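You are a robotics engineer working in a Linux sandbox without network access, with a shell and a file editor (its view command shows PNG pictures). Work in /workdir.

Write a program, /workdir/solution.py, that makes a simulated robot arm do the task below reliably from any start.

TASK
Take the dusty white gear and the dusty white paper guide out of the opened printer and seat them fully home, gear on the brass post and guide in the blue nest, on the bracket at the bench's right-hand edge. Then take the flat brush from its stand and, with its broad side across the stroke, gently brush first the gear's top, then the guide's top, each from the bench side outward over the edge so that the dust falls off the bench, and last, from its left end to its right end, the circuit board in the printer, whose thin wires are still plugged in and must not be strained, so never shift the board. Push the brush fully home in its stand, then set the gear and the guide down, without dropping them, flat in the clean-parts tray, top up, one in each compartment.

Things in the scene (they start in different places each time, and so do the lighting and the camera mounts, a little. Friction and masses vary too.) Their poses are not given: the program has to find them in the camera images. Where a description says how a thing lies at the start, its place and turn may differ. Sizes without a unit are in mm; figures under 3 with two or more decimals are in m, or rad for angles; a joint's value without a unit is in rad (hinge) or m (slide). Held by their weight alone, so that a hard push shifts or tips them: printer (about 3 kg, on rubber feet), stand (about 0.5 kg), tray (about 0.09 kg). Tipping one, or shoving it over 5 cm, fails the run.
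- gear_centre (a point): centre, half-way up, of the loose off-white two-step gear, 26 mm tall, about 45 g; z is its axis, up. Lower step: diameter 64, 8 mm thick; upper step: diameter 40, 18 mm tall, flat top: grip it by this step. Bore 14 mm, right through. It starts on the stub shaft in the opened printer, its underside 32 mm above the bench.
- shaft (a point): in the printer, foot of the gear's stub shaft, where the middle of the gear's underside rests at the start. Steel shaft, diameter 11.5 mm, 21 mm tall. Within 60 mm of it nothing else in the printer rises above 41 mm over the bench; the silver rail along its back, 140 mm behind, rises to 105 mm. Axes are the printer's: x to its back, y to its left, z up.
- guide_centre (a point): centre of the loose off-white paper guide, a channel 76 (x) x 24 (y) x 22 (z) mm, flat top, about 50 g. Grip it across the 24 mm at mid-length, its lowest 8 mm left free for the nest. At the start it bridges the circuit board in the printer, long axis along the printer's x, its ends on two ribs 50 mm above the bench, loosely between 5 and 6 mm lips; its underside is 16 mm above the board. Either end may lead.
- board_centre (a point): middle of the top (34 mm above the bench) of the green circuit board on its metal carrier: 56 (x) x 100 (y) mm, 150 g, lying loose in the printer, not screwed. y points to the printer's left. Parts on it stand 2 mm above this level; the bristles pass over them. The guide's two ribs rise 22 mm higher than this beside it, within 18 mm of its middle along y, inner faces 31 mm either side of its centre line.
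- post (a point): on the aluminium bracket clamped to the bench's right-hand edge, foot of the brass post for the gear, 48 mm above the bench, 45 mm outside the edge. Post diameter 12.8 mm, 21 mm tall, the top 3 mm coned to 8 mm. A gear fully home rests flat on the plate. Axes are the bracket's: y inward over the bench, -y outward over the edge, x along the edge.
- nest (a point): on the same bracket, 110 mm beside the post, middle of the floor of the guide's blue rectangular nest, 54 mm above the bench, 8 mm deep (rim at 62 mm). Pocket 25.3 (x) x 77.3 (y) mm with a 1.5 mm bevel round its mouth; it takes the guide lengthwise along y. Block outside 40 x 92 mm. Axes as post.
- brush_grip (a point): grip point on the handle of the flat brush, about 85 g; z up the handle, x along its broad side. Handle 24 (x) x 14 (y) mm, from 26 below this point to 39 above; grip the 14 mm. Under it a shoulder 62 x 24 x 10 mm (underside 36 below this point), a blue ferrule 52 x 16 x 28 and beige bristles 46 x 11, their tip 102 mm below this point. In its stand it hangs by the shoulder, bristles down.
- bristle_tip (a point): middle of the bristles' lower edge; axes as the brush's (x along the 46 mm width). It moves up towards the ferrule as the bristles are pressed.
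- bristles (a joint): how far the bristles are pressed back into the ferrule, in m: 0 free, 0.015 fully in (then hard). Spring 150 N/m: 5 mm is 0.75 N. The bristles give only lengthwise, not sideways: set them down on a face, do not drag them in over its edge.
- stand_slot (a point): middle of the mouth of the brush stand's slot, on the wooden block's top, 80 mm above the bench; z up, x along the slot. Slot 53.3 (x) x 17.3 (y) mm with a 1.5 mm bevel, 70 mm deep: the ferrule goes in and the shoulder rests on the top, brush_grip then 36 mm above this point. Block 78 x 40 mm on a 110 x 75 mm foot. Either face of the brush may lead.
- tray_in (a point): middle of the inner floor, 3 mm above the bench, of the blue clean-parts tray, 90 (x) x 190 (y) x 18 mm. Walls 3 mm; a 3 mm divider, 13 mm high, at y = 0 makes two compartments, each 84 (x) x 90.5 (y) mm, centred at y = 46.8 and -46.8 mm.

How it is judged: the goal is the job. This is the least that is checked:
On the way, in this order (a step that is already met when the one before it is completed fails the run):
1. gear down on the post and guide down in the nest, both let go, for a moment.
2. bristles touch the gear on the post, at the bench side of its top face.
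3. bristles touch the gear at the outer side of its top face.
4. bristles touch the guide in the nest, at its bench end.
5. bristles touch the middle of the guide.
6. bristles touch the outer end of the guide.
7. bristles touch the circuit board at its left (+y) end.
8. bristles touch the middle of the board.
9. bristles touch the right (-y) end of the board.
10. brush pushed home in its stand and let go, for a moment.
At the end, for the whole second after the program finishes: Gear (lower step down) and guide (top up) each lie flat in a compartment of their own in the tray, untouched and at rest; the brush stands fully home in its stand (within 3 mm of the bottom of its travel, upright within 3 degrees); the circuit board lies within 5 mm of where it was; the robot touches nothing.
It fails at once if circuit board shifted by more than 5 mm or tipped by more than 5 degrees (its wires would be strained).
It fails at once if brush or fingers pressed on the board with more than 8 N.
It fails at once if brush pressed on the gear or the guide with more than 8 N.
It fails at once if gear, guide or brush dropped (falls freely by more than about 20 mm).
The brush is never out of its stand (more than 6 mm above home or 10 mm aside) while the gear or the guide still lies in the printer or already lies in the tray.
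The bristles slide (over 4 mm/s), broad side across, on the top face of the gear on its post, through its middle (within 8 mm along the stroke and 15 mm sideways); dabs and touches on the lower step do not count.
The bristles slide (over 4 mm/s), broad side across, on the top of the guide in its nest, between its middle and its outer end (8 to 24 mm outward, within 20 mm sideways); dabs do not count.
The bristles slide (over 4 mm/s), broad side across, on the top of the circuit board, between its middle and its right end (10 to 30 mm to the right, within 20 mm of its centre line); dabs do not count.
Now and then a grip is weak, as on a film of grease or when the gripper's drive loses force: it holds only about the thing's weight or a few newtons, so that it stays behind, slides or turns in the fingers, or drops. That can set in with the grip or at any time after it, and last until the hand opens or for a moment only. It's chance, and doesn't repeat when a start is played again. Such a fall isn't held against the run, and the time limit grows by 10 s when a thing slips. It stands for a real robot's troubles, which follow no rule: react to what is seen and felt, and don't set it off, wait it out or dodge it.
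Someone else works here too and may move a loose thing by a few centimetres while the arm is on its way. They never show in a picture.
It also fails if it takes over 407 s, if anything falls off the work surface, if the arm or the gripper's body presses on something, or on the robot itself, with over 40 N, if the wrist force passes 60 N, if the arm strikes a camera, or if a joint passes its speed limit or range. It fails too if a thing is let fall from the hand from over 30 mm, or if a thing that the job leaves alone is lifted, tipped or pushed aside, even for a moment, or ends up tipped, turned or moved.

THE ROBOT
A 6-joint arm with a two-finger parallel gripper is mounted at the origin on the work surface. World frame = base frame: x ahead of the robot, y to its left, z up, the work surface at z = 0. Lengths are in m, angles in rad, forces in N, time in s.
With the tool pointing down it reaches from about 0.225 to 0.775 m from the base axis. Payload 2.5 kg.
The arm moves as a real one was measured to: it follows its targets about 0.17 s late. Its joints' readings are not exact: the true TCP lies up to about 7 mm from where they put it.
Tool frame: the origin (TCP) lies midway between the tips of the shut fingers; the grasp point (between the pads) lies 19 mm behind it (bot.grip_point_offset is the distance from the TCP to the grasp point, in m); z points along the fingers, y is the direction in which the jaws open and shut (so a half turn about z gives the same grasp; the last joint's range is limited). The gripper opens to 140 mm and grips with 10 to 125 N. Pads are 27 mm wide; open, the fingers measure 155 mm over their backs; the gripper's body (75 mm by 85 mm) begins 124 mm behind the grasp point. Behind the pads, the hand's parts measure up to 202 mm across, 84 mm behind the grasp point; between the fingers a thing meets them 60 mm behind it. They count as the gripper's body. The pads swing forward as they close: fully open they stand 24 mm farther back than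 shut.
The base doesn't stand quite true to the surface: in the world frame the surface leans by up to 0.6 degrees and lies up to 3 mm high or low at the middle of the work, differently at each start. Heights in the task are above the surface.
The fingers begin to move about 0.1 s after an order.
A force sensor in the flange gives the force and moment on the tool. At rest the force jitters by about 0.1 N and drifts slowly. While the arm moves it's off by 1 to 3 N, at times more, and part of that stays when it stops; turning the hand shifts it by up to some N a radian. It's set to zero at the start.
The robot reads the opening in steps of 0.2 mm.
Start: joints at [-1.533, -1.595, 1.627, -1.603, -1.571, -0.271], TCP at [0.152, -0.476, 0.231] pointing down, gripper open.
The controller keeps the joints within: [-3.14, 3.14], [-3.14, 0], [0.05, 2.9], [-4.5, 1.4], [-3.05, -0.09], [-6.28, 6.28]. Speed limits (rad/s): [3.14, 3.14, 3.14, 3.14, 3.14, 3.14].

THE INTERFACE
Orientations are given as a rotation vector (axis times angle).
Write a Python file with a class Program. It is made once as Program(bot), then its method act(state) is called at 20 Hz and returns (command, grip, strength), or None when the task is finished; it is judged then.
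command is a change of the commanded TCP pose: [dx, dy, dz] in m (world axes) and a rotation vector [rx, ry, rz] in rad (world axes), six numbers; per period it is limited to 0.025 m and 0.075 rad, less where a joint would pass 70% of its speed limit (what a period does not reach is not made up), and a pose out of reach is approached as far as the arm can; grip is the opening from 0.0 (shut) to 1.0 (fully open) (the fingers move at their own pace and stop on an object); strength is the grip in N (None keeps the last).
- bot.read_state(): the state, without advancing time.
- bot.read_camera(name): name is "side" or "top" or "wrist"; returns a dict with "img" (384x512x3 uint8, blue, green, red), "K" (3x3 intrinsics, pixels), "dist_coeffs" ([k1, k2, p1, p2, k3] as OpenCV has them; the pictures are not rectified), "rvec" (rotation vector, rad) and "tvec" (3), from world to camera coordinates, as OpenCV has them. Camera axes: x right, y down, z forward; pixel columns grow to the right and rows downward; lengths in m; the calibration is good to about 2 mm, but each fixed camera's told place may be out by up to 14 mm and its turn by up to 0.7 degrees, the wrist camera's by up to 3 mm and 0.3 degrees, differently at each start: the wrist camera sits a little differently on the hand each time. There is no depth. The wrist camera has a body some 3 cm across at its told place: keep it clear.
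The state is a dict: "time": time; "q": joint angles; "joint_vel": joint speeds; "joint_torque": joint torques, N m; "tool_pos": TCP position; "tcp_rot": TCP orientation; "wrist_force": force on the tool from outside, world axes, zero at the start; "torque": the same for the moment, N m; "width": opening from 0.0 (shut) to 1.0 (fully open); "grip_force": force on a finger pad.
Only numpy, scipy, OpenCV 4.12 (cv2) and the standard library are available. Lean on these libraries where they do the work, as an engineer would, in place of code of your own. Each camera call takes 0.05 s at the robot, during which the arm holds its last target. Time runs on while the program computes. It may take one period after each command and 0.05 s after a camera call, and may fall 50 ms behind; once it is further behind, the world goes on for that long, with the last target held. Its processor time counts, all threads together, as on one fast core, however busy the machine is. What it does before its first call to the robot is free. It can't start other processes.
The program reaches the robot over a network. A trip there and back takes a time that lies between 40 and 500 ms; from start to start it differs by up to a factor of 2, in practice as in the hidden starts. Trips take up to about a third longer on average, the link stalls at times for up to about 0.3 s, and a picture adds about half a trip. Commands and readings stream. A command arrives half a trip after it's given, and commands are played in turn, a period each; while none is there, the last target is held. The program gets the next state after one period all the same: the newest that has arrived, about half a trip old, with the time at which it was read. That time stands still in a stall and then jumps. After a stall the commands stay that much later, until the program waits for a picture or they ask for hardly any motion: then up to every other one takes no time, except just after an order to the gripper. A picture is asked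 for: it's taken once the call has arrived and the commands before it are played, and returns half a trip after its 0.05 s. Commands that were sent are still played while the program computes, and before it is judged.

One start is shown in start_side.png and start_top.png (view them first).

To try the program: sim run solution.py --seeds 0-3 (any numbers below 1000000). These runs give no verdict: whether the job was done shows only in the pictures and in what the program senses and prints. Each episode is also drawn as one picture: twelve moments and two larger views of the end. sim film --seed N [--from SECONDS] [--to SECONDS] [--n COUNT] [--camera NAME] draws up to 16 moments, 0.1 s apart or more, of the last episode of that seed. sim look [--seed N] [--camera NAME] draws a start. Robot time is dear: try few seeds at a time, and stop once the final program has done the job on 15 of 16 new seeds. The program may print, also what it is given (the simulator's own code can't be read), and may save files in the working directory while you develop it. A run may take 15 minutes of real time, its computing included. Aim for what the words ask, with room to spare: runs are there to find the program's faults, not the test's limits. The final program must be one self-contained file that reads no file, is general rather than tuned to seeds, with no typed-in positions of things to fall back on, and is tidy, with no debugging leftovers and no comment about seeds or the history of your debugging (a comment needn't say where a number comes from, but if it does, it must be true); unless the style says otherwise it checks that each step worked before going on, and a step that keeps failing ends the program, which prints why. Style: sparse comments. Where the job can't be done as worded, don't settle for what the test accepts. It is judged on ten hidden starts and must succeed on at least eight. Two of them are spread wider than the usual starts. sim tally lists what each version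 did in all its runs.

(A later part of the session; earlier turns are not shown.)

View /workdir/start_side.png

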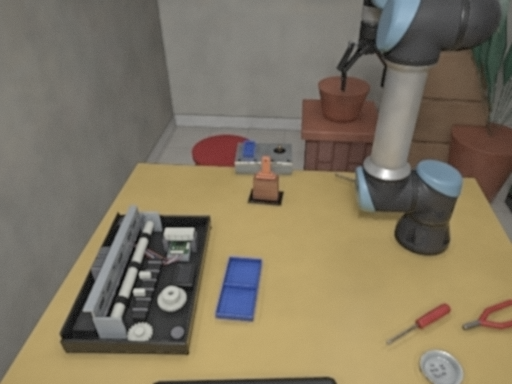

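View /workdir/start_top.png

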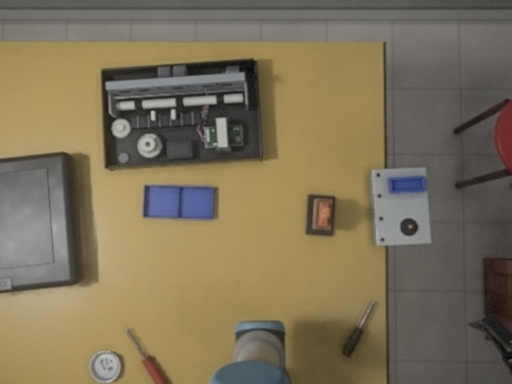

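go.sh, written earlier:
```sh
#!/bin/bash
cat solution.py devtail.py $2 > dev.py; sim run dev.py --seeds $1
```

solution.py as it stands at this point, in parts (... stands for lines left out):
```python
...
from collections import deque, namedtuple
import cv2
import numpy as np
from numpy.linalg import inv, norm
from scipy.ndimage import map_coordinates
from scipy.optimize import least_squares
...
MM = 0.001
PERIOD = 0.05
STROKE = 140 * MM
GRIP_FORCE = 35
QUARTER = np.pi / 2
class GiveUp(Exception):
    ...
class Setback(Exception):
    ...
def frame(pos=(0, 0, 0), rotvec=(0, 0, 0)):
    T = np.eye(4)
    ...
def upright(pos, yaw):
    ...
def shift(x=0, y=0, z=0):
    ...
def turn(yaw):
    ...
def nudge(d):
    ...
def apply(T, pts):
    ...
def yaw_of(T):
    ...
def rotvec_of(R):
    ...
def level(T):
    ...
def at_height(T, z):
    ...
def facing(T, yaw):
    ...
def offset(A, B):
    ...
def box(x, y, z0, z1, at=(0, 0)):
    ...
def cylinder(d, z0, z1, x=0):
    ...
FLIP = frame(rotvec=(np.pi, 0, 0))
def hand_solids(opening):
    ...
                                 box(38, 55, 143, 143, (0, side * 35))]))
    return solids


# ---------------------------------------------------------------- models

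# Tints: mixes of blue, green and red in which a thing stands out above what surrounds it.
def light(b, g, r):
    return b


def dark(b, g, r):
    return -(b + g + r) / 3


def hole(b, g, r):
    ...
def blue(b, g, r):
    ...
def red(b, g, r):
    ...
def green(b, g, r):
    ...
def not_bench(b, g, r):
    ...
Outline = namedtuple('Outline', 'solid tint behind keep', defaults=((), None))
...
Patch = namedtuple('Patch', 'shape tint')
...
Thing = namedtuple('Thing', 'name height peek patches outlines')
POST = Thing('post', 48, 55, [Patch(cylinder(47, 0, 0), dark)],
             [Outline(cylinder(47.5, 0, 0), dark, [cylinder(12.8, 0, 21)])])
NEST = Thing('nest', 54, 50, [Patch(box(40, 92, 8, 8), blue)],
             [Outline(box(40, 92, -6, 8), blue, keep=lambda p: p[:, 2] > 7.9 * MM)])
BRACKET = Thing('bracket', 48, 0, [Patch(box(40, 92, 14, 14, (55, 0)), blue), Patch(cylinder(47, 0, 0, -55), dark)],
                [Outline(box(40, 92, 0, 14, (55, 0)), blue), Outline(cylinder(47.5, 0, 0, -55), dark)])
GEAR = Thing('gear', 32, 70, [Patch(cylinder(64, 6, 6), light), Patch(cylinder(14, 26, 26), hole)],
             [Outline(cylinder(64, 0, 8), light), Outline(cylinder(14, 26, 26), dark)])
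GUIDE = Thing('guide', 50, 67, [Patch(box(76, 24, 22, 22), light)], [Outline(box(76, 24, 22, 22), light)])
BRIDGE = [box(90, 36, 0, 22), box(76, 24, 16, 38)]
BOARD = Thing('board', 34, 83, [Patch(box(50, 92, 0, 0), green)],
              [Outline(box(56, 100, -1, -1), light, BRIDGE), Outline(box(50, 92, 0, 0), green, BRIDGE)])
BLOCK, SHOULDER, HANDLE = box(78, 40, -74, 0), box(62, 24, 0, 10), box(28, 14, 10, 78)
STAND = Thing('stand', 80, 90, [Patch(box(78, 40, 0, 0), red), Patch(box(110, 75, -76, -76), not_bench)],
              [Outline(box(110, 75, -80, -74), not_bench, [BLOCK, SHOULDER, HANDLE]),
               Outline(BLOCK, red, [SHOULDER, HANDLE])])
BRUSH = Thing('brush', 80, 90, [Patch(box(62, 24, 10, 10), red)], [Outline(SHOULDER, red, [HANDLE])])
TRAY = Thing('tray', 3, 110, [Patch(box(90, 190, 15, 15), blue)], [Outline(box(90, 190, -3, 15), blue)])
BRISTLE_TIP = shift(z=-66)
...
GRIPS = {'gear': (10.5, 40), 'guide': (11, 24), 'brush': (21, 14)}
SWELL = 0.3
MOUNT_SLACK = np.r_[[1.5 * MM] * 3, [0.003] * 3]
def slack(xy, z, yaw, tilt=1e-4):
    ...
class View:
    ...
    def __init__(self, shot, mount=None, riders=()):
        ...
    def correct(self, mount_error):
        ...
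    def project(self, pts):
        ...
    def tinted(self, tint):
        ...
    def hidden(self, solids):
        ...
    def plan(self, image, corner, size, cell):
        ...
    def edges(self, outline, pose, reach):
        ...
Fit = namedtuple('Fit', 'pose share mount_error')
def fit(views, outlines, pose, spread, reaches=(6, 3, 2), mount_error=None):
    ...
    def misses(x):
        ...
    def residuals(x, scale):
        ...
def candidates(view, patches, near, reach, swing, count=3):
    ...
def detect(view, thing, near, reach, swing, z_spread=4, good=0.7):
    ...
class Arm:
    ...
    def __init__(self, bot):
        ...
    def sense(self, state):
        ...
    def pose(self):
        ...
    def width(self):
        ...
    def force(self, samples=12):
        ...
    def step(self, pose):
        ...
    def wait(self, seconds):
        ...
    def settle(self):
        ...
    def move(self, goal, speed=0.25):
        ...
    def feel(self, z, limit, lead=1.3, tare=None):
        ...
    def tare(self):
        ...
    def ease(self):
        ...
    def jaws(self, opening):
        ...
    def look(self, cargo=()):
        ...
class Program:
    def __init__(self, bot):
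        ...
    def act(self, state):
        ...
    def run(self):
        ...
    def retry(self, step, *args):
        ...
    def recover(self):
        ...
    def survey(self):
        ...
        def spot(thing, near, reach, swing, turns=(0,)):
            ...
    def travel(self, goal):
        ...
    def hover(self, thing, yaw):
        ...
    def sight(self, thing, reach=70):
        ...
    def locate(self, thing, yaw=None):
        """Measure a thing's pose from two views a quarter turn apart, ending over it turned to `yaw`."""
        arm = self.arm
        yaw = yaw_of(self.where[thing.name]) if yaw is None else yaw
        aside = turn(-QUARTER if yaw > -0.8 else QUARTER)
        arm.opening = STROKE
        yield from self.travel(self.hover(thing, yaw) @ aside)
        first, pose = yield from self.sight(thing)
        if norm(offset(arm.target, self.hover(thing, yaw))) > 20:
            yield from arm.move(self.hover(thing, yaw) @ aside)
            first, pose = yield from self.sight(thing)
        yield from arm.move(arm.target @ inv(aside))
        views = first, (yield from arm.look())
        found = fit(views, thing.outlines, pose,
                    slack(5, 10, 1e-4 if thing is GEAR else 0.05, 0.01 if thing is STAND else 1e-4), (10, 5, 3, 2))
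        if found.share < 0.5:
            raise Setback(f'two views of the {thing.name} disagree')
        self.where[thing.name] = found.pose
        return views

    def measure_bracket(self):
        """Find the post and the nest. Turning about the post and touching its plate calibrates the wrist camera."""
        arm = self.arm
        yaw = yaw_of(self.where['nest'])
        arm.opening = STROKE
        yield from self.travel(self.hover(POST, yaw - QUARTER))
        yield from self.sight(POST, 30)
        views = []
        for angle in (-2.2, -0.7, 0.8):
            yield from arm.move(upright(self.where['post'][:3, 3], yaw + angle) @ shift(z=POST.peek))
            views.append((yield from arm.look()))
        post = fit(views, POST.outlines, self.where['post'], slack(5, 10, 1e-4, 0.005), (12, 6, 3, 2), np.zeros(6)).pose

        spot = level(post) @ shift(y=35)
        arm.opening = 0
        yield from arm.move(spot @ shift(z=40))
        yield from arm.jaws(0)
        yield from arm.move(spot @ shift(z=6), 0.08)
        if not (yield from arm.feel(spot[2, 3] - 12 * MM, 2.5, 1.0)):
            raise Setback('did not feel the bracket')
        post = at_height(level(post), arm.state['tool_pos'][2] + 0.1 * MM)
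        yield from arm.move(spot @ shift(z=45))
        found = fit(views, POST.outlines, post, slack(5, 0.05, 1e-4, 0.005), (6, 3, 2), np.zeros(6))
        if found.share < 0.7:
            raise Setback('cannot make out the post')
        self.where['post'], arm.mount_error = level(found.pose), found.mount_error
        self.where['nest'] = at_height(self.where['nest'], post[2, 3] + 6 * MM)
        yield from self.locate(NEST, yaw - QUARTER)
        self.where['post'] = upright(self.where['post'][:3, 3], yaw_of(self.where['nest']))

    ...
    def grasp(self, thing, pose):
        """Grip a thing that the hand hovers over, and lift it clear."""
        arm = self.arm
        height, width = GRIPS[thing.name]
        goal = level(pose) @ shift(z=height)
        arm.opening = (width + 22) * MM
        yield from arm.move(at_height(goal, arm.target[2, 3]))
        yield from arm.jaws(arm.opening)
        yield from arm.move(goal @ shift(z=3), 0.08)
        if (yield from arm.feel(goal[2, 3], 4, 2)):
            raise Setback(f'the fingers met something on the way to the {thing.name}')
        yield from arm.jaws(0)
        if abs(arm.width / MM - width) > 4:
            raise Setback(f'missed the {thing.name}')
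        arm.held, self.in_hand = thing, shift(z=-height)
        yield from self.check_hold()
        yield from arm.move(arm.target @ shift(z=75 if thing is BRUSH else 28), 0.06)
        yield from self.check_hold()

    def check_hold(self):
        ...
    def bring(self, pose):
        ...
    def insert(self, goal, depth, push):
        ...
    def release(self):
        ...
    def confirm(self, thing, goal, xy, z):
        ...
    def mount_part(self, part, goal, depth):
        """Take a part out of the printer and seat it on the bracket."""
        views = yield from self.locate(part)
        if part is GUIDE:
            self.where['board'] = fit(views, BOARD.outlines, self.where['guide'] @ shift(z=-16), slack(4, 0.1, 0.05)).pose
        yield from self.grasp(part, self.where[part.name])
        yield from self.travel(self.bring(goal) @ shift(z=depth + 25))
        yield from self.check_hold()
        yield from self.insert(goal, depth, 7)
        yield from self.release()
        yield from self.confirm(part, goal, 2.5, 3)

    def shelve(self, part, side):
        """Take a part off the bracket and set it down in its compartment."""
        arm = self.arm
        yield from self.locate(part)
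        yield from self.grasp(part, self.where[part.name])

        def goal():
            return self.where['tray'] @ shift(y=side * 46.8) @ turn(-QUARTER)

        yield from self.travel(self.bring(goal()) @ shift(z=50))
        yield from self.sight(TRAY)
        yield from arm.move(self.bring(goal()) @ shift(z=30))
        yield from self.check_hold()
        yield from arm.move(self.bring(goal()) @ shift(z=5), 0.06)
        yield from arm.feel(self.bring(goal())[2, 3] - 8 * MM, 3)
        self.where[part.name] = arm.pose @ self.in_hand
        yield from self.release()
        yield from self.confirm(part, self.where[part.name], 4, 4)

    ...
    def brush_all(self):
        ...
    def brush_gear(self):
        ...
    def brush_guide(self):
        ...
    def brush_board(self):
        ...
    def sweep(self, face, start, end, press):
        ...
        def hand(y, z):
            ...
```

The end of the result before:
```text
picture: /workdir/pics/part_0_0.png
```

```bash
cd /workdir; python3 - <<'E'
s=open('solution.py').read()
s=s.replace('''def light(b, g, r):
    return b
''','''def light(b, g, r):
    return np.minimum(b, r)
''')
s=s.replace('''        yield from self.locate(part)
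        yield from self.grasp(part, self.where[part.name])

        def goal''','''        arm.opening = STROKE
        yield from self.travel(self.hover(part, yaw_of(self.where[part.name])))
        yield from self.confirm(part, self.where[part.name], 2.5, 3)
        yield from self.grasp(part, self.where[part.name])

        def goal''')
s=s.replace('''        yield from self.confirm(part, goal, 2.5, 3)
''','''        yield from self.confirm(part, goal, 2.5, 3)
        self.where[part.name] = goal
''')
s=s.replace("        yield from arm.move(goal @ shift(z=3), 0.08)\n        if (yield from arm.feel(goal[2, 3], 4, 2)):","        yield from arm.move(goal @ shift(z=3 if thing is BRUSH else 15), 0.08)\n        if (yield from arm.feel(goal[2, 3], 4, 2.5)):")
open('solution.py','w').write(s)
E
./go.sh 1;python3 an.py fits -; python3 an.py phases - 62
```

View /workdir/d/m.png

```text
seed 1: ran (265.91 s, 3.75 s of it while the program computed)
  peaks (forces smoothed over 0.04 s; joint_speed as a share of its limit): {'wrist_N': 52.79, 'joint_speed': 0.53}
  printed:
    d/log_60653.pkl
    254 s: the arm did not get on
    257 s: the guide is not where it should be
    260 s: the guide is not where it should be
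    263 s: the guide is not where it should be
    Stopped: shelve keeps failing
seed 1 drawn, picture: /workdir/pics/film_6_1.png
1 run
6 measure_bracket/sight/detect POST [1] [ 413.1  -374.     52.27] r[0. 0.] yaw -1.77 d[-0.62 -1.56  4.27] sh 1.00 
13 measure_bracket POST [2, 3, 4] [ 411.41 -375.94   55.98] r[-0.07  0.01] yaw -1.77 d[-1.62 -1.99  7.98] sh 1.00 [-0.95  0.8   0.02 -0.43 -0.83  0.05]
22 measure_bracket POST [2, 3, 4] [ 411.41 -375.97   53.16] r[-0.05  0.  ] yaw -1.77 d[-0.01 -0.03  0.  ] sh 1.00 [-1.05  1.38 -0.49 -1.17 -1.03 -0.  ]
24 measure_bracket/locate/sight/detect NEST [5] [ 522.21 -378.49   59.65] r[0. 0.] yaw -1.50 d[ 0.52 -0.61  0.48] sh 1.00 
25 measure_bracket/locate/sight/detect NEST [6] [ 521.89 -378.68   59.07] r[0. 0.] yaw -1.52 d[-0.31 -0.2  -0.1 ] sh 1.00 
28 measure_bracket/locate NEST [6, 7] [ 521.75 -378.62   58.93] r[0. 0.] yaw -1.26 d[-0.14  0.06 -0.13] sh 1.00 
33 mount_part/locate/sight/detect GEAR [8] [672.4  205.19  34.87] r[0. 0.] yaw 4.95 d[-0.52 -1.89  2.87] sh 0.93 
34 mount_part/locate/sight/detect GEAR [9] [672.45 205.14  34.53] r[0. 0.] yaw 4.95 d[-0.13 -2.05  2.53] sh 0.89 
37 mount_part/locate GEAR [9, 10] [672.37 204.49  36.12] r[0. 0.] yaw 4.95 d[-0.13 -0.64  1.6 ] sh 0.88 
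65 mount_part/confirm GEAR [14] [ 411.17 -376.08   52.63] r[0. 0.] yaw -1.26 d[-0.23 -0.12 -0.54] sh 0.82 
69 mount_part/locate/sight/detect GUIDE [15] [705.78   4.82  55.37] r[0. 0.] yaw 5.59 d[-1.4  -2.28  5.37] sh 1.00 
71 mount_part/locate/sight/detect GUIDE [16] [705.95   3.24  58.63] r[0. 0.] yaw 5.55 d[-0.17 -3.58  8.63] sh 1.00 
73 mount_part/locate GUIDE [16, 17] [705.8    4.94  54.54] r[0. 0.] yaw 5.46 d[ 0.01  1.7  -4.09] sh 0.96 
73 mount_part BOARD [16, 17] [705.16   4.25  38.43] r[0. 0.] yaw 5.23 d[-0.7  -0.62 -0.1 ] sh 0.62 
96 mount_part/confirm GUIDE [21] [ 521.97 -378.52   57.52] r[0. 0.] yaw -91.27 d[-0.1   0.21 -1.41] sh 1.00 
99 brush_all/locate/sight/detect STAND [22] [492.32 -45.25  82.54] r[0. 0.] yaw -9.94 d[-0.92  4.33  2.54] sh 0.96 
101 brush_all/locate/sight/detect STAND [23] [492.06 -45.7   83.  ] r[0. 0.] yaw -9.89 d[-0.52  1.48  3.  ] sh 0.90 
104 brush_all/locate STAND [23, 24] [492.13 -45.97  83.9 ] r[-0.15  0.13] yaw -10.01 d[ 0.12 -0.25  0.9 ] sh 0.93 
156 brush_all/sight/detect STAND [34] [492.12 -45.85  83.14] r[-0.  0.] yaw -9.64 d[-0.03  0.11 -0.76] sh 0.94 
175 brush_all/confirm BRUSH [36] [491.94 -46.13  81.98] r[0. 0.] yaw -9.13 d[-0.16 -0.2  -1.92] sh 0.90 
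178 locate/sight/detect TRAY [37] [422.2 132.7   7.8] r[0. 0.] yaw 4.72 d[-0.16  1.65  4.8 ] sh 1.00 
180 locate/sight/detect TRAY [38] [422.15 132.79   7.23] r[0. 0.] yaw 4.75 d[0.12 2.09 4.23] sh 1.00 
183 locate TRAY [38, 39] [422.23 132.44   6.57] r[-0. -0.] yaw 4.78 d[ 0.05 -0.36 -0.65] sh 0.99 
187 shelve/confirm GEAR [40] [ 411.49 -375.33   53.1 ] r[0. 0.] yaw -1.26 d[ 0.07  0.63 -0.07] sh 0.70 
202 shelve/sight/detect TRAY [43] [422.47 133.69   7.52] r[0. 0.] yaw 4.71 d[0.34 1.23 0.95] sh 0.96 
210 shelve/confirm GEAR [45] [419.15 180.51   7.48] r[0.03 0.  ] yaw -85.29 d[-0.1   0.39 -0.17] sh 0.93 
215 shelve/confirm GUIDE [46] [ 521.85 -378.14   58.84] r[0. 0.] yaw -91.26 d[-0.48  0.09 -0.09] sh 1.00 
229 shelve/sight/detect TRAY [49] [427.65  67.03   5.9 ] r[0. 0.] yaw 4.78 d[-0.55  3.39 -0.67] sh 0.45 
229 shelve/sight/detect TRAY [49] [424.9   99.86   5.89] r[0. 0.] yaw 4.77 d[ 0.44  0.13 -0.68] sh 0.51 
229 shelve/sight/detect TRAY [49] [411.23  96.34   6.11] r[0. 0.] yaw 20.40 d[ 7.22 -0.79 -0.46] sh 0.05 
256 shelve/confirm GUIDE [51] [431.67  53.38  10.17] r[ 0.57 -0.08] yaw -83.34 d[ 0.02 -0.71 -4.55] sh 0.70 
259 shelve/confirm GUIDE [52] [431.68  53.38  10.16] r[ 0.57 -0.08] yaw -83.24 d[ 0.02 -0.7  -4.56] sh 0.71 
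262 shelve/confirm GUIDE [53] [431.69  53.38  10.22] r[ 0.57 -0.08] yaw -83.19 d[ 0.02 -0.69 -4.5 ] sh 0.71 
62.1 0.2 mount_part/release/ease/move                  [ 411.78 -376.3    64.08] [ 0.33  8.03 13.15] fz 10.6 13.8 w36.9 g35.5
62.3 0.5 mount_part/release/jaws                       [ 411.42 -375.97   64.06] [1.82 4.51 0.4 ] fz 0.1 15.0 w55.1 g0.0
62.9 0.8 mount_part/release/move                       [ 411.42 -375.97   86.08] [ 1.44  4.45 -0.59] fz -0.9 0.4 w55.9 g0.0
63.6 0.8 mount_part/release/jaws                       [ 411.41 -375.96  123.66] [1.34 4.19 0.32] fz -0.2 0.7 w139.4 g0.0
64.4 0.5 mount_part/confirm/look                       [ 411.39 -375.96  123.68] [1.51 4.24 0.12] fz -0.2 0.4 w140.0 g0.0
65.3 3.4 mount_part/locate/travel/move                 [693.48  -1.63 162.1 ] [-0.71 -0.06  1.16] fz -1.1 1.4 w140.0 g0.0
68.7 0.5 mount_part/locate/sight/look                  [693.26  -1.52 118.59] [-0.72 -0.39 -0.35] fz -0.8 1.0 w140.0 g0.0
69.7 0.5 mount_part/locate/move                        [694.3   -2.69 117.03] [-0.69 -0.5   0.56] fz 0.4 0.9 w140.0 g0.0
70.1 0.5 mount_part/locate/sight/look                  [706.95 -18.46 116.94] [-0.31 -0.34  0.31] fz -0.3 0.5 w140.0 g0.0
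71.0 1.9 mount_part/locate/move                        [708.17 -19.93 117.  ] [1.55 4.63 0.45] fz -0.4 1.2 w140.0 g0.0
72.9 0.5 mount_part/locate/look                        [708.16 -19.93 116.99] [ 1.15  5.15 -0.06] fz -0.2 0.6 w140.0 g0.0
73.9 0.5 mount_part/grasp/move                         [708.08 -18.91 117.01] [ 1.35  4.88 -0.28] fz -0.6 -0.0 w126.0 g0.0
74.3 0.3 mount_part/grasp/jaws                         [706.28   0.02 117.  ] [ 1.3   4.92 -0.08] fz -0.4 0.1 w46.2 g0.0
74.7 0.7 mount_part/grasp/move                         [705.89   4.92 108.26] [1.61 5.02 0.65] fz 0.0 1.1 w46.0 g0.0
75.4 0.9 mount_part/grasp/feel/tare                    [705.79   4.94  80.53] [1.4  5.06 0.36] fz -0.0 0.7 w46.0 g0.0
76.3 3.5 mount_part/grasp/feel                         [705.78   4.94  65.6 ] [1.33 4.97 0.34] fz 0.0 0.9 w46.0 g0.0
79.8 0.8 mount_part/grasp/jaws                         [705.92   4.92  65.77] [1.58 5.14 2.19] fz 0.2 2.6 w21.9 g35.6
80.5 0.5 mount_part/grasp/check_hold/look              [705.93   4.92  65.77] [1.45 4.93 2.1 ] fz 1.9 2.3 w21.9 g35.6
81.4 0.7 mount_part/grasp/move                         [705.72   4.96  75.21] [ 1.27  4.93 -0.85] fz -1.0 2.3 w21.9 g35.4
82.2 0.5 mount_part/grasp/check_hold/look              [705.83   4.94  92.44] [ 1.35  5.12 -0.32] fz -1.0 -0.1 w21.9 g35.4
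83.2 2.6 mount_part/travel/move                        [ 533.14 -355.37  110.91] [-1.09 -0.4  -0.28] fz -1.5 0.6 w21.9 g35.4
85.8 0.5 mount_part/check_hold/look                    [ 521.74 -378.4   104.62] [-0.94 -0.44 -0.36] fz -0.6 0.1 w21.9 g35.4
86.7 0.6 mount_part/insert/move                        [ 521.78 -378.64   98.07] [-1.22 -0.77  0.18] fz -0.3 0.3 w21.9 g35.4
87.3 0.9 mount_part/insert/tare                        [ 521.71 -378.58   80.86] [-1.16 -0.38  0.03] fz -0.8 0.2 w21.9 g35.4
88.2 4.8 mount_part/insert/feel                        [ 522.02 -378.86   70.7 ] [-1.31  0.59  6.46] fz -0.7 7.6 w21.9 g36.1
93.1 0.2 mount_part/release/ease/move                  [ 522.16 -378.99   70.64] [-1.53  0.88  9.86] fz 8.1 10.7 w21.9 g36.3
93.3 0.5 mount_part/release/jaws                       [ 521.76 -378.62   70.57] [-0.81 -0.65  1.78] fz 0.2 11.4 w39.3 g0.0
93.8 0.8 mount_part/release/move                       [ 521.74 -378.6    88.66] [-1.12 -0.91 -0.48] fz -0.8 0.6 w40.0 g0.0
94.5 0.8 mount_part/release/jaws                       [ 521.75 -378.61  126.7 ] [-0.87 -0.37  0.33] fz -0.4 0.7 w139.7 g0.0
95.4 0.5 mount_part/confirm/look                       [ 521.74 -378.61  126.69] [-1.12 -0.58 -0.07] fz -0.2 0.2 w140.0 g0.0
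96.3 2.5 brush_all/locate/travel/move                  [476.19 -66.16 180.11] [-1.67 -0.27  0.02] fz -1.0 1.0 w140.0 g0.0
98.8 0.5 brush_all/locate/sight/look                   [473.55 -50.25 172.03] [-1.49 -0.7   0.2 ] fz 0.1 0.7 w140.0 g0.0
99.9 0.5 brush_all/locate/move                         [474.19 -51.04 170.02] [-1.76 -0.54  0.23] fz -0.1 0.5 w140.0 g0.0
100.4 0.5 brush_all/locate/sight/look                   [487.   -68.56 169.98] [-1.6  -0.78 -0.07] fz -0.3 0.4 w140.0 g0.0
101.3 1.9 brush_all/locate/move                         [487.85 -69.7  169.99] [1.59 2.78 0.27] fz -0.3 1.0 w140.0 g0.0
103.2 0.5 brush_all/locate/look                         [487.85 -69.7  169.99] [1.69 3.9  0.25] fz 0.0 0.5 w140.0 g0.0
104.2 0.5 brush_all/grasp/move                          [488.14 -68.18 169.99] [1.62 3.81 0.03] fz -0.3 0.2 w121.8 g0.0
104.7 0.3 brush_all/grasp/jaws                          [491.41 -49.99 170.  ] [ 1.51  4.14 -0.13] fz -0.5 0.2 w36.4 g0.0
105.0 1.2 brush_all/grasp/move                          [492.16 -45.98 128.75] [1.74 3.96 0.31] fz -0.2 1.0 w36.1 g0.0
106.2 0.9 brush_all/grasp/feel/tare                     [492.12 -45.95 107.9 ] [1.44 4.09 0.47] fz -0.1 0.8 w36.1 g0.0
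107.1 0.9 brush_all/grasp/feel                          [492.11 -45.96 105.09] [1.57 3.63 0.31] fz -0.0 0.7 w36.1 g0.0
108.0 0.7 brush_all/grasp/jaws                          [492.16 -45.96 104.94] [1.73 3.71 1.38] fz 0.3 3.3 w13.3 g36.4
108.7 0.5 brush_all/grasp/check_hold/look               [492.11 -45.94 104.88] [1.69 3.78 0.45] fz 0.1 1.1 w13.9 g11.3
109.6 1.9 brush_all/grasp/move                          [492.11 -45.95 168.32] [ 1.39  3.83 -1.14] fz -1.7 0.8 w13.9 g11.2
111.6 0.5 brush_all/grasp/check_hold/look               [492.09 -45.94 179.46] [ 1.87  3.89 -0.47] fz -1.1 -0.2 w13.9 g11.2
112.5 2.2 brush_all/brush_gear/sweep/travel/move        [ 417.38 -338.88  196.9 ] [ 1.17  4.17 -0.86] fz -2.0 0.1 w13.3 g41.1
114.8 0.5 brush_all/brush_gear/sweep/check_hold/look    [ 411.77 -359.65  196.3 ] [ 1.5   4.87 -0.74] fz -0.9 -0.2 w13.3 g41.1
115.7 0.8 brush_all/brush_gear/sweep/move               [ 411.74 -359.95  185.68] [ 1.46  4.31 -0.67] fz -1.0 -0.2 w13.3 g41.1
116.4 0.8 brush_all/brush_gear/sweep/tare               [ 411.72 -359.92  171.07] [ 1.66  4.87 -0.47] fz -1.2 -0.3 w13.3 g41.1
117.3 0.5 brush_all/brush_gear/sweep                    [ 411.72 -359.91  171.06] [ 1.74  4.9  -0.53] fz -0.8 -0.2 w13.3 g41.1
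117.8 1.1 brush_all/brush_gear/sweep/move               [ 411.74 -359.92  164.19] [1.41 4.44 0.22] fz -1.1 0.4 w13.3 g41.2
118.9 0.8 brush_all/brush_gear/sweep/tare               [ 411.75 -359.94  160.17] [1.34 4.93 0.64] fz 0.4 1.1 w13.3 g41.3
119.8 0.5 brush_all/brush_gear/sweep                    [ 411.75 -359.94  160.17] [1.33 4.88 0.68] fz 0.5 0.9 w13.3 g41.3
120.2 0.5 brush_all/brush_gear/sweep/look               [ 411.75 -359.94  160.17] [1.32 4.87 0.65] fz 0.5 0.9 w13.3 g41.3
121.1 1.9 brush_all/brush_gear/sweep/move               [ 410.97 -396.09  160.17] [1.69 4.95 0.81] fz 0.2 1.0 w13.3 g41.3
123.1 1.1 brush_all/brush_gear/sweep/tare               [ 410.74 -403.9   160.06] [ 1.64  4.74 -0.83] fz -1.2 0.6 w13.3 g41.1
124.2 0.7 brush_all/brush_gear/sweep/move               [ 410.72 -403.83  168.74] [ 1.51  4.64 -1.49] fz -1.8 -0.6 w13.3 g41.1
124.9 1.2 brush_all/brush_guide/sweep/travel/move       [ 468.59 -374.52  197.9 ] [ 1.38  5.02 -1.08] fz -1.8 -0.3 w13.3 g41.1
126.1 0.5 brush_all/brush_guide/sweep/check_hold/look   [ 519.79 -347.92  197.8 ] [ 1.79  4.59 -0.56] fz -1.5 -0.3 w13.3 g41.1
127.0 0.8 brush_all/brush_guide/sweep/move              [ 522.43 -346.59  189.51] [ 1.46  4.6  -0.64] fz -1.0 -0.0 w13.3 g41.1
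127.8 0.8 brush_all/brush_guide/sweep/tare              [ 522.4  -346.57  172.82] [ 1.63  4.65 -0.71] fz -1.1 -0.2 w13.3 g41.1
128.6 0.5 brush_all/brush_guide/sweep                   [ 522.41 -346.6   172.82] [ 1.35  4.75 -0.82] fz -1.1 -0.6 w13.3 g41.1
129.2 1.1 brush_all/brush_guide/sweep/move              [ 522.44 -346.58  166.15] [ 1.73  4.74 -0.12] fz -1.3 -0.0 w13.3 g41.2
130.2 0.8 brush_all/brush_guide/sweep/tare              [ 522.45 -346.57  161.94] [1.21 4.6  0.81] fz -0.2 1.3 w13.3 g41.3
131.1 0.5 brush_all/brush_guide/sweep                   [ 522.45 -346.6   161.95] [1.57 4.81 0.87] fz 0.5 1.1 w13.3 g41.3
131.5 0.5 brush_all/brush_guide/sweep/look              [ 522.47 -346.59  161.94] [1.56 4.75 0.99] fz 0.7 1.2 w13.3 g41.3
132.5 3.4 brush_all/brush_guide/sweep/move              [ 520.87 -418.13  161.96] [1.7  4.65 0.58] fz -0.0 1.0 w13.3 g41.3
135.8 1.2 brush_all/brush_guide/sweep/tare              [ 520.7  -424.55  161.81] [ 1.32  4.97 -0.8 ] fz -1.1 -0.2 w13.3 g41.1
137.1 0.7 brush_all/brush_guide/sweep/move              [ 520.67 -424.53  172.02] [ 1.5   4.26 -1.2 ] fz -1.5 -0.6 w13.3 g41.1
137.8 2.5 brush_all/brush_board/travel/move             [658.67  -4.87 197.79] [ 1.57  5.5  -0.68] fz -2.0 0.1 w13.3 g41.1
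140.2 0.5 brush_all/brush_board/look                    [660.25   0.16 176.25] [ 1.15  5.01 -1.1 ] fz -1.4 0.2 w13.3 g41.1
141.1 1.1 brush_all/brush_board/sweep/travel/move       [697.11  42.36 170.39] [ 1.82  5.18 -1.1 ] fz -1.7 -0.1 w13.3 g41.1
142.1 0.5 brush_all/brush_board/sweep/check_hold/look   [701.09  47.09 156.27] [ 1.49  5.   -0.82] fz -0.9 0.1 w13.3 g41.1
143.1 0.8 brush_all/brush_board/sweep/move              [701.21  47.09 145.31] [ 1.27  5.41 -0.41] fz -0.9 0.0 w13.3 g41.1
143.8 0.8 brush_all/brush_board/sweep/tare              [701.16  47.1  130.3 ] [ 1.44  5.16 -0.75] fz -1.4 -0.5 w13.3 g41.1
144.7 0.5 brush_all/brush_board/sweep                   [701.17  47.09 130.3 ] [ 1.36  4.88 -0.47] fz -0.9 -0.4 w13.3 g41.1
145.2 1.0 brush_all/brush_board/sweep/move              [701.18  47.11 125.09] [1.57 4.95 0.01] fz -0.9 0.1 w13.3 g41.1
146.2 0.8 brush_all/brush_board/sweep/tare              [701.2   47.1  120.92] [1.26 5.02 0.41] fz -0.1 0.7 w13.3 g41.2
146.9 0.5 brush_all/brush_board/sweep                   [701.21  47.11 120.94] [1.06 5.19 0.56] fz 0.1 0.9 w13.3 g41.2
147.4 0.5 brush_all/brush_board/sweep/look              [701.2   47.1  120.93] [1.19 5.1  0.5 ] fz 0.4 1.0 w13.3 g41.2
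148.4 3.8 brush_all/brush_board/sweep/move              [708.86 -36.28 120.93] [1.48 5.55 0.42] fz -0.3 0.9 w13.3 g41.3
152.1 0.8 brush_all/brush_board/sweep/tare              [709.25 -40.49 120.93] [1.5  5.55 0.17] fz -0.2 0.5 w13.3 g41.3
152.9 0.7 brush_all/brush_board/sweep/move              [709.13 -40.51 129.62] [ 1.11  5.07 -1.02] fz -1.4 0.2 w13.3 g41.1
153.6 2.4 brush_all/travel/move                         [455.93 -35.44 197.48] [ 0.97  4.38 -0.47] fz -1.5 -0.1 w13.3 g41.2
155.9 0.5 brush_all/sight/look                          [428.16 -34.64 195.12] [ 1.73  3.8  -0.91] fz -1.0 -0.2 w13.3 g41.2
156.9 0.7 brush_all/move                                [448.32 -38.23 195.04] [ 1.19  4.09 -0.63] fz -1.4 -0.3 w13.3 g41.2
157.7 0.5 brush_all/check_hold/look                     [489.76 -45.56 194.74] [ 2.    3.83 -1.04] fz -1.3 -0.4 w13.3 g41.2
158.8 0.4 brush_all/move                                [492.08 -45.93 194.7 ] [ 1.58  3.92 -0.99] fz -1.3 -0.9 w13.3 g41.2
159.1 1.1 brush_all/feel/tare                           [492.05 -45.93 173.81] [ 1.69  3.86 -0.84] fz -1.0 -0.0 w13.3 g41.2
160.2 1.8 brush_all/feel                                [492.05 -45.92 167.  ] [ 1.49  4.06 -0.74] fz -1.0 -0.2 w13.3 g41.2
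162.0 0.8 brush_all/insert/move                         [492.11 -45.94 153.36] [ 1.59  3.65 -0.47] fz -0.7 -0.3 w13.3 g41.2
162.8 0.9 brush_all/insert/tare                         [492.05 -45.92 135.81] [ 1.59  4.26 -0.71] fz -1.1 -0.0 w13.3 g41.2
163.7 8.3 brush_all/insert/feel                         [492.37 -46.04 107.04] [0.86 4.52 6.63] fz -1.2 9.0 w13.3 g42.3
172.0 0.2 brush_all/release/ease/move                   [492.68 -46.1  106.95] [-0.57  5.41 14.25] fz 11.3 15.4 w13.3 g43.1
172.3 0.5 brush_all/release/jaws                        [492.13 -45.96 106.9 ] [1.83 4.18 1.22] fz -0.3 16.5 w29.8 g0.0
172.8 0.9 brush_all/release/move                        [492.16 -45.98 131.92] [ 1.97  3.73 -0.57] fz -0.7 0.4 w29.9 g0.0
173.7 0.9 brush_all/release/jaws                        [492.12 -45.95 176.03] [1.52 4.3  0.03] fz -0.3 0.7 w140.0 g0.0
174.7 0.5 brush_all/confirm/look                        [492.12 -45.96 176.03] [ 1.56  4.24 -0.29] fz -0.4 -0.1 w140.0 g0.0
175.6 2.5 locate/travel/move                            [410.61 126.19 166.45] [-0.55 -0.68  0.83] fz -0.5 1.2 w140.0 g0.0
178.1 0.5 locate/sight/look                             [410.3  126.28 119.98] [-0.55 -0.37 -0.2 ] fz -0.5 1.0 w140.0 g0.0
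179.1 0.5 locate/move                                   [411.23 125.09 113.01] [-0.98  0.14  0.32] fz 0.0 0.5 w140.0 g0.0
179.6 0.5 locate/sight/look                             [423.44 108.73 112.98] [-0.71 -0.2   0.04] fz -0.4 0.5 w140.0 g0.0
180.6 1.9 locate/move                                   [424.05 107.91 112.99] [1.76 4.14 0.3 ] fz -0.3 0.6 w140.0 g0.0
182.5 0.5 locate/look                                   [424.06 107.9  112.99] [1.53 4.95 0.07] fz -0.2 0.3 w140.0 g0.0
183.4 3.6 shelve/travel/move                            [ 410.93 -400.79  168.63] [1.69 4.52 1.05] fz -1.0 1.6 w140.0 g0.0
187.1 0.5 shelve/confirm/look                           [ 410.78 -400.74  127.05] [ 1.9   4.61 -0.24] fz -0.5 1.2 w140.0 g0.0
188.0 0.5 shelve/grasp/move                             [ 410.87 -398.95  123.14] [1.44 4.33 0.21] fz 0.1 0.7 w119.7 g0.0
188.4 0.3 shelve/grasp/jaws                             [ 411.19 -385.84  123.14] [ 1.67  4.45 -0.21] fz -0.4 0.4 w62.4 g0.0
188.7 0.8 shelve/grasp/move                             [ 411.44 -376.02  104.31] [1.67 4.51 0.36] fz 0.1 0.6 w62.1 g0.0
189.6 0.9 shelve/grasp/feel/tare                        [ 411.39 -375.94   78.66] [1.8  4.73 0.38] fz -0.4 0.7 w62.1 g0.0
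190.5 3.4 shelve/grasp/feel                             [ 411.38 -375.93   63.84] [1.34 4.68 0.47] fz -0.1 0.8 w62.1 g0.0
193.9 0.8 shelve/grasp/jaws                             [ 411.52 -376.08   63.94] [1.53 5.32 3.85] fz -0.1 4.0 w36.9 g34.9
194.7 0.5 shelve/grasp/check_hold/look                  [ 411.53 -376.06   63.93] [1.53 5.36 3.58] fz 3.4 4.0 w36.9 g34.9
195.7 0.7 shelve/grasp/move                             [ 411.33 -375.89   70.74] [ 1.51  5.31 -1.16] fz -1.4 3.9 w36.9 g34.6
196.3 0.5 shelve/grasp/check_hold/look                  [ 411.42 -375.99   90.74] [ 1.43  4.51 -0.23] fz -0.9 -0.2 w36.9 g34.6
197.3 4.3 shelve/travel/move                            [418.39 179.11 144.52] [-0.41 -0.1  -0.11] fz -1.9 0.8 w36.9 g34.6
201.6 0.5 shelve/sight/look                             [418.28 179.09  77.66] [-0.4   0.01 -0.87] fz -1.1 0.5 w36.9 g34.6
202.6 0.4 shelve/move                                   [418.3  179.11  66.68] [-0.63 -0.06  0.02] fz -0.4 0.2 w36.9 g34.6
203.0 0.5 shelve/check_hold/look                        [418.46 180.23  48.73] [-0.49 -0.   -0.38] fz -0.7 0.5 w36.9 g34.6
203.9 0.7 shelve/move                                   [418.6  180.35  40.54] [-0.75 -0.03 -0.15] fz -0.6 0.2 w36.9 g34.6
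204.6 0.9 shelve/feel/tare                              [418.57 180.35  22.04] [-0.38 -0.18 -0.25] fz -0.6 0.2 w36.9 g34.6
205.6 1.8 shelve/feel                                   [418.76 180.38  18.15] [-1.23 -0.41  2.84] fz -0.7 4.2 w36.9 g35.0
207.4 0.2 shelve/release/ease/move                      [419.09 180.42  17.97] [-2.28 -0.45  8.69] fz 4.8 9.8 w36.9 g35.5
207.6 0.6 shelve/release/jaws                           [418.62 180.35  18.  ] [-0.29 -0.33  0.12] fz -0.0 14.3 w55.6 g0.0
208.2 0.8 shelve/release/move                           [418.54 180.34  31.57] [-0.1  -0.1  -0.99] fz -1.2 0.4 w55.9 g0.0
209.0 0.8 shelve/release/jaws                           [418.62 180.36  77.61] [-0.23 -0.11 -0.12] fz -1.0 0.4 w139.7 g0.0
209.8 0.5 shelve/confirm/look                           [418.62 180.35  77.66] [-0.26 -0.26 -0.2 ] fz -0.5 0.1 w140.0 g0.0
210.8 4.0 shelve/travel/move                            [ 496.96 -378.05  166.95] [-1.1  -0.31  0.73] fz -1.2 1.1 w140.0 g0.0
214.8 0.5 shelve/confirm/look                           [ 496.81 -378.    127.86] [-0.7  -0.25 -0.47] fz -0.9 0.5 w140.0 g0.0
215.7 0.5 shelve/grasp/move                             [ 497.64 -378.04  125.94] [-1.24 -0.6   0.13] fz 0.1 0.6 w130.1 g0.0
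216.2 0.4 shelve/grasp/jaws                             [ 519.71 -378.55  125.89] [-0.97 -0.34  0.12] fz -0.5 0.2 w46.0 g0.0
216.6 0.8 shelve/grasp/move                             [ 521.79 -378.66  111.04] [-0.75  0.11 -0.04] fz -0.6 0.7 w46.0 g0.0
217.4 0.9 shelve/grasp/feel/tare                        [ 521.74 -378.6    84.94] [-0.81 -0.1   0.3 ] fz -0.5 0.5 w46.0 g0.0
218.3 3.5 shelve/grasp/feel                             [ 521.72 -378.6    70.09] [-1.07 -0.18  0.32] fz -0.0 0.9 w46.0 g0.0
221.8 0.8 shelve/grasp/jaws                             [ 521.84 -378.69   70.15] [-1.1  -0.13  2.26] fz 0.0 19.1 w21.9 g36.6
222.5 0.5 shelve/grasp/check_hold/look                  [ 521.83 -378.69   70.15] [-0.94 -0.06  2.38] fz 2.2 2.5 w21.9 g36.6
223.5 0.7 shelve/grasp/move                             [ 521.68 -378.54   78.64] [-0.7  -0.55 -0.97] fz -1.1 2.5 w21.9 g36.4
224.2 0.5 shelve/grasp/check_hold/look                  [ 521.76 -378.63   96.92] [-1.06 -0.3  -0.54] fz -0.8 -0.2 w21.9 g36.4
225.2 3.9 shelve/travel/move                            [426.67  87.03 143.29] [-1.13  0.14  0.52] fz -1.3 0.8 w21.9 g36.4
229.0 0.5 shelve/sight/look                             [426.15  87.09  72.53] [-0.37  0.15 -1.07] fz -1.2 0.4 w21.9 g36.4
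230.2 0.6 shelve/move                                   [426.48  85.01  66.35] [-0.27  0.41 -0.02] fz -0.6 0.0 w21.9 g36.4
230.7 0.5 shelve/check_hold/look                        [428.51  55.93  49.08] [-0.46 -0.52 -0.38] fz -0.9 0.1 w21.9 g36.4
231.6 0.7 shelve/move                                   [428.78  53.25  39.57] [-0.64 -0.13 -0.32] fz -0.7 0.0 w21.9 g36.4
232.2 1.8 shelve/feel/tare                              [432.22  53.46  25.73] [-3.56  8.49 52.33] fz -0.3 52.6 w21.9 g45.2
234.0 20.0 shelve/feel                                   [432.22  53.46  25.73] [-3.72  8.61 52.21] fz 51.8 52.7 w21.9 g45.2
254.0 0.6 recover/jaws                                  [428.79  53.25  22.62] [-0.75 -0.26  0.05] fz -0.6 52.3 w60.0 g0.0
254.6 0.7 recover/move                                  [428.62  53.27  25.06] [-0.5  -0.04 -0.68] fz -0.7 0.6 w60.0 g0.0
255.3 0.8 shelve/travel/move                            [428.83  53.23  78.99] [-0.65 -0.27  0.31] fz -0.9 0.9 w121.9 g0.0
256.0 0.5 shelve/confirm/look                           [411.11  51.71  81.74] [-0.64  0.24  0.32] fz -0.6 0.6 w140.0 g0.0
256.9 0.8 recover/jaws                                  [407.52  51.4   81.71] [-0.39 -0.24 -0.21] fz -0.8 0.2 w60.0 g0.0
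257.7 0.7 recover/move                                  [407.45  51.41  93.04] [-0.85 -0.22 -0.7 ] fz -0.8 0.0 w60.0 g0.0
258.3 0.7 shelve/travel/move                            [407.73  51.36 120.15] [-0.78 -0.34  0.8 ] fz -0.6 1.0 w121.9 g0.0
259.0 0.5 shelve/confirm/look                           [407.45  51.41  84.22] [-0.5  -0.15 -0.05] fz -0.3 0.8 w140.0 g0.0
259.9 0.8 recover/jaws                                  [407.51  51.4   81.72] [-0.59  0.01  0.05] fz -0.2 0.3 w60.0 g0.0
260.6 0.7 recover/move                                  [407.49  51.39  92.69] [-0.72 -0.07 -0.49] fz -0.7 0.3 w60.0 g0.0
261.3 0.7 shelve/travel/move                            [407.74  51.36 117.16] [-0.56  0.06  0.64] fz -0.2 0.7 w126.2 g0.0
262.0 0.5 shelve/confirm/look                           [407.46  51.4   83.42] [-0.77  0.05 -0.13] fz -0.4 0.8 w140.0 g0.0
262.8 0.8 recover/jaws                                  [407.52  51.4   81.71] [-0.79  0.2   0.09] fz -0.2 0.5 w60.5 g0.0
263.7 0.7 recover/move                                  [407.46  51.4   95.32] [-0.76 -0.08 -0.39] fz -0.7 0.5 w60.0 g0.0
```

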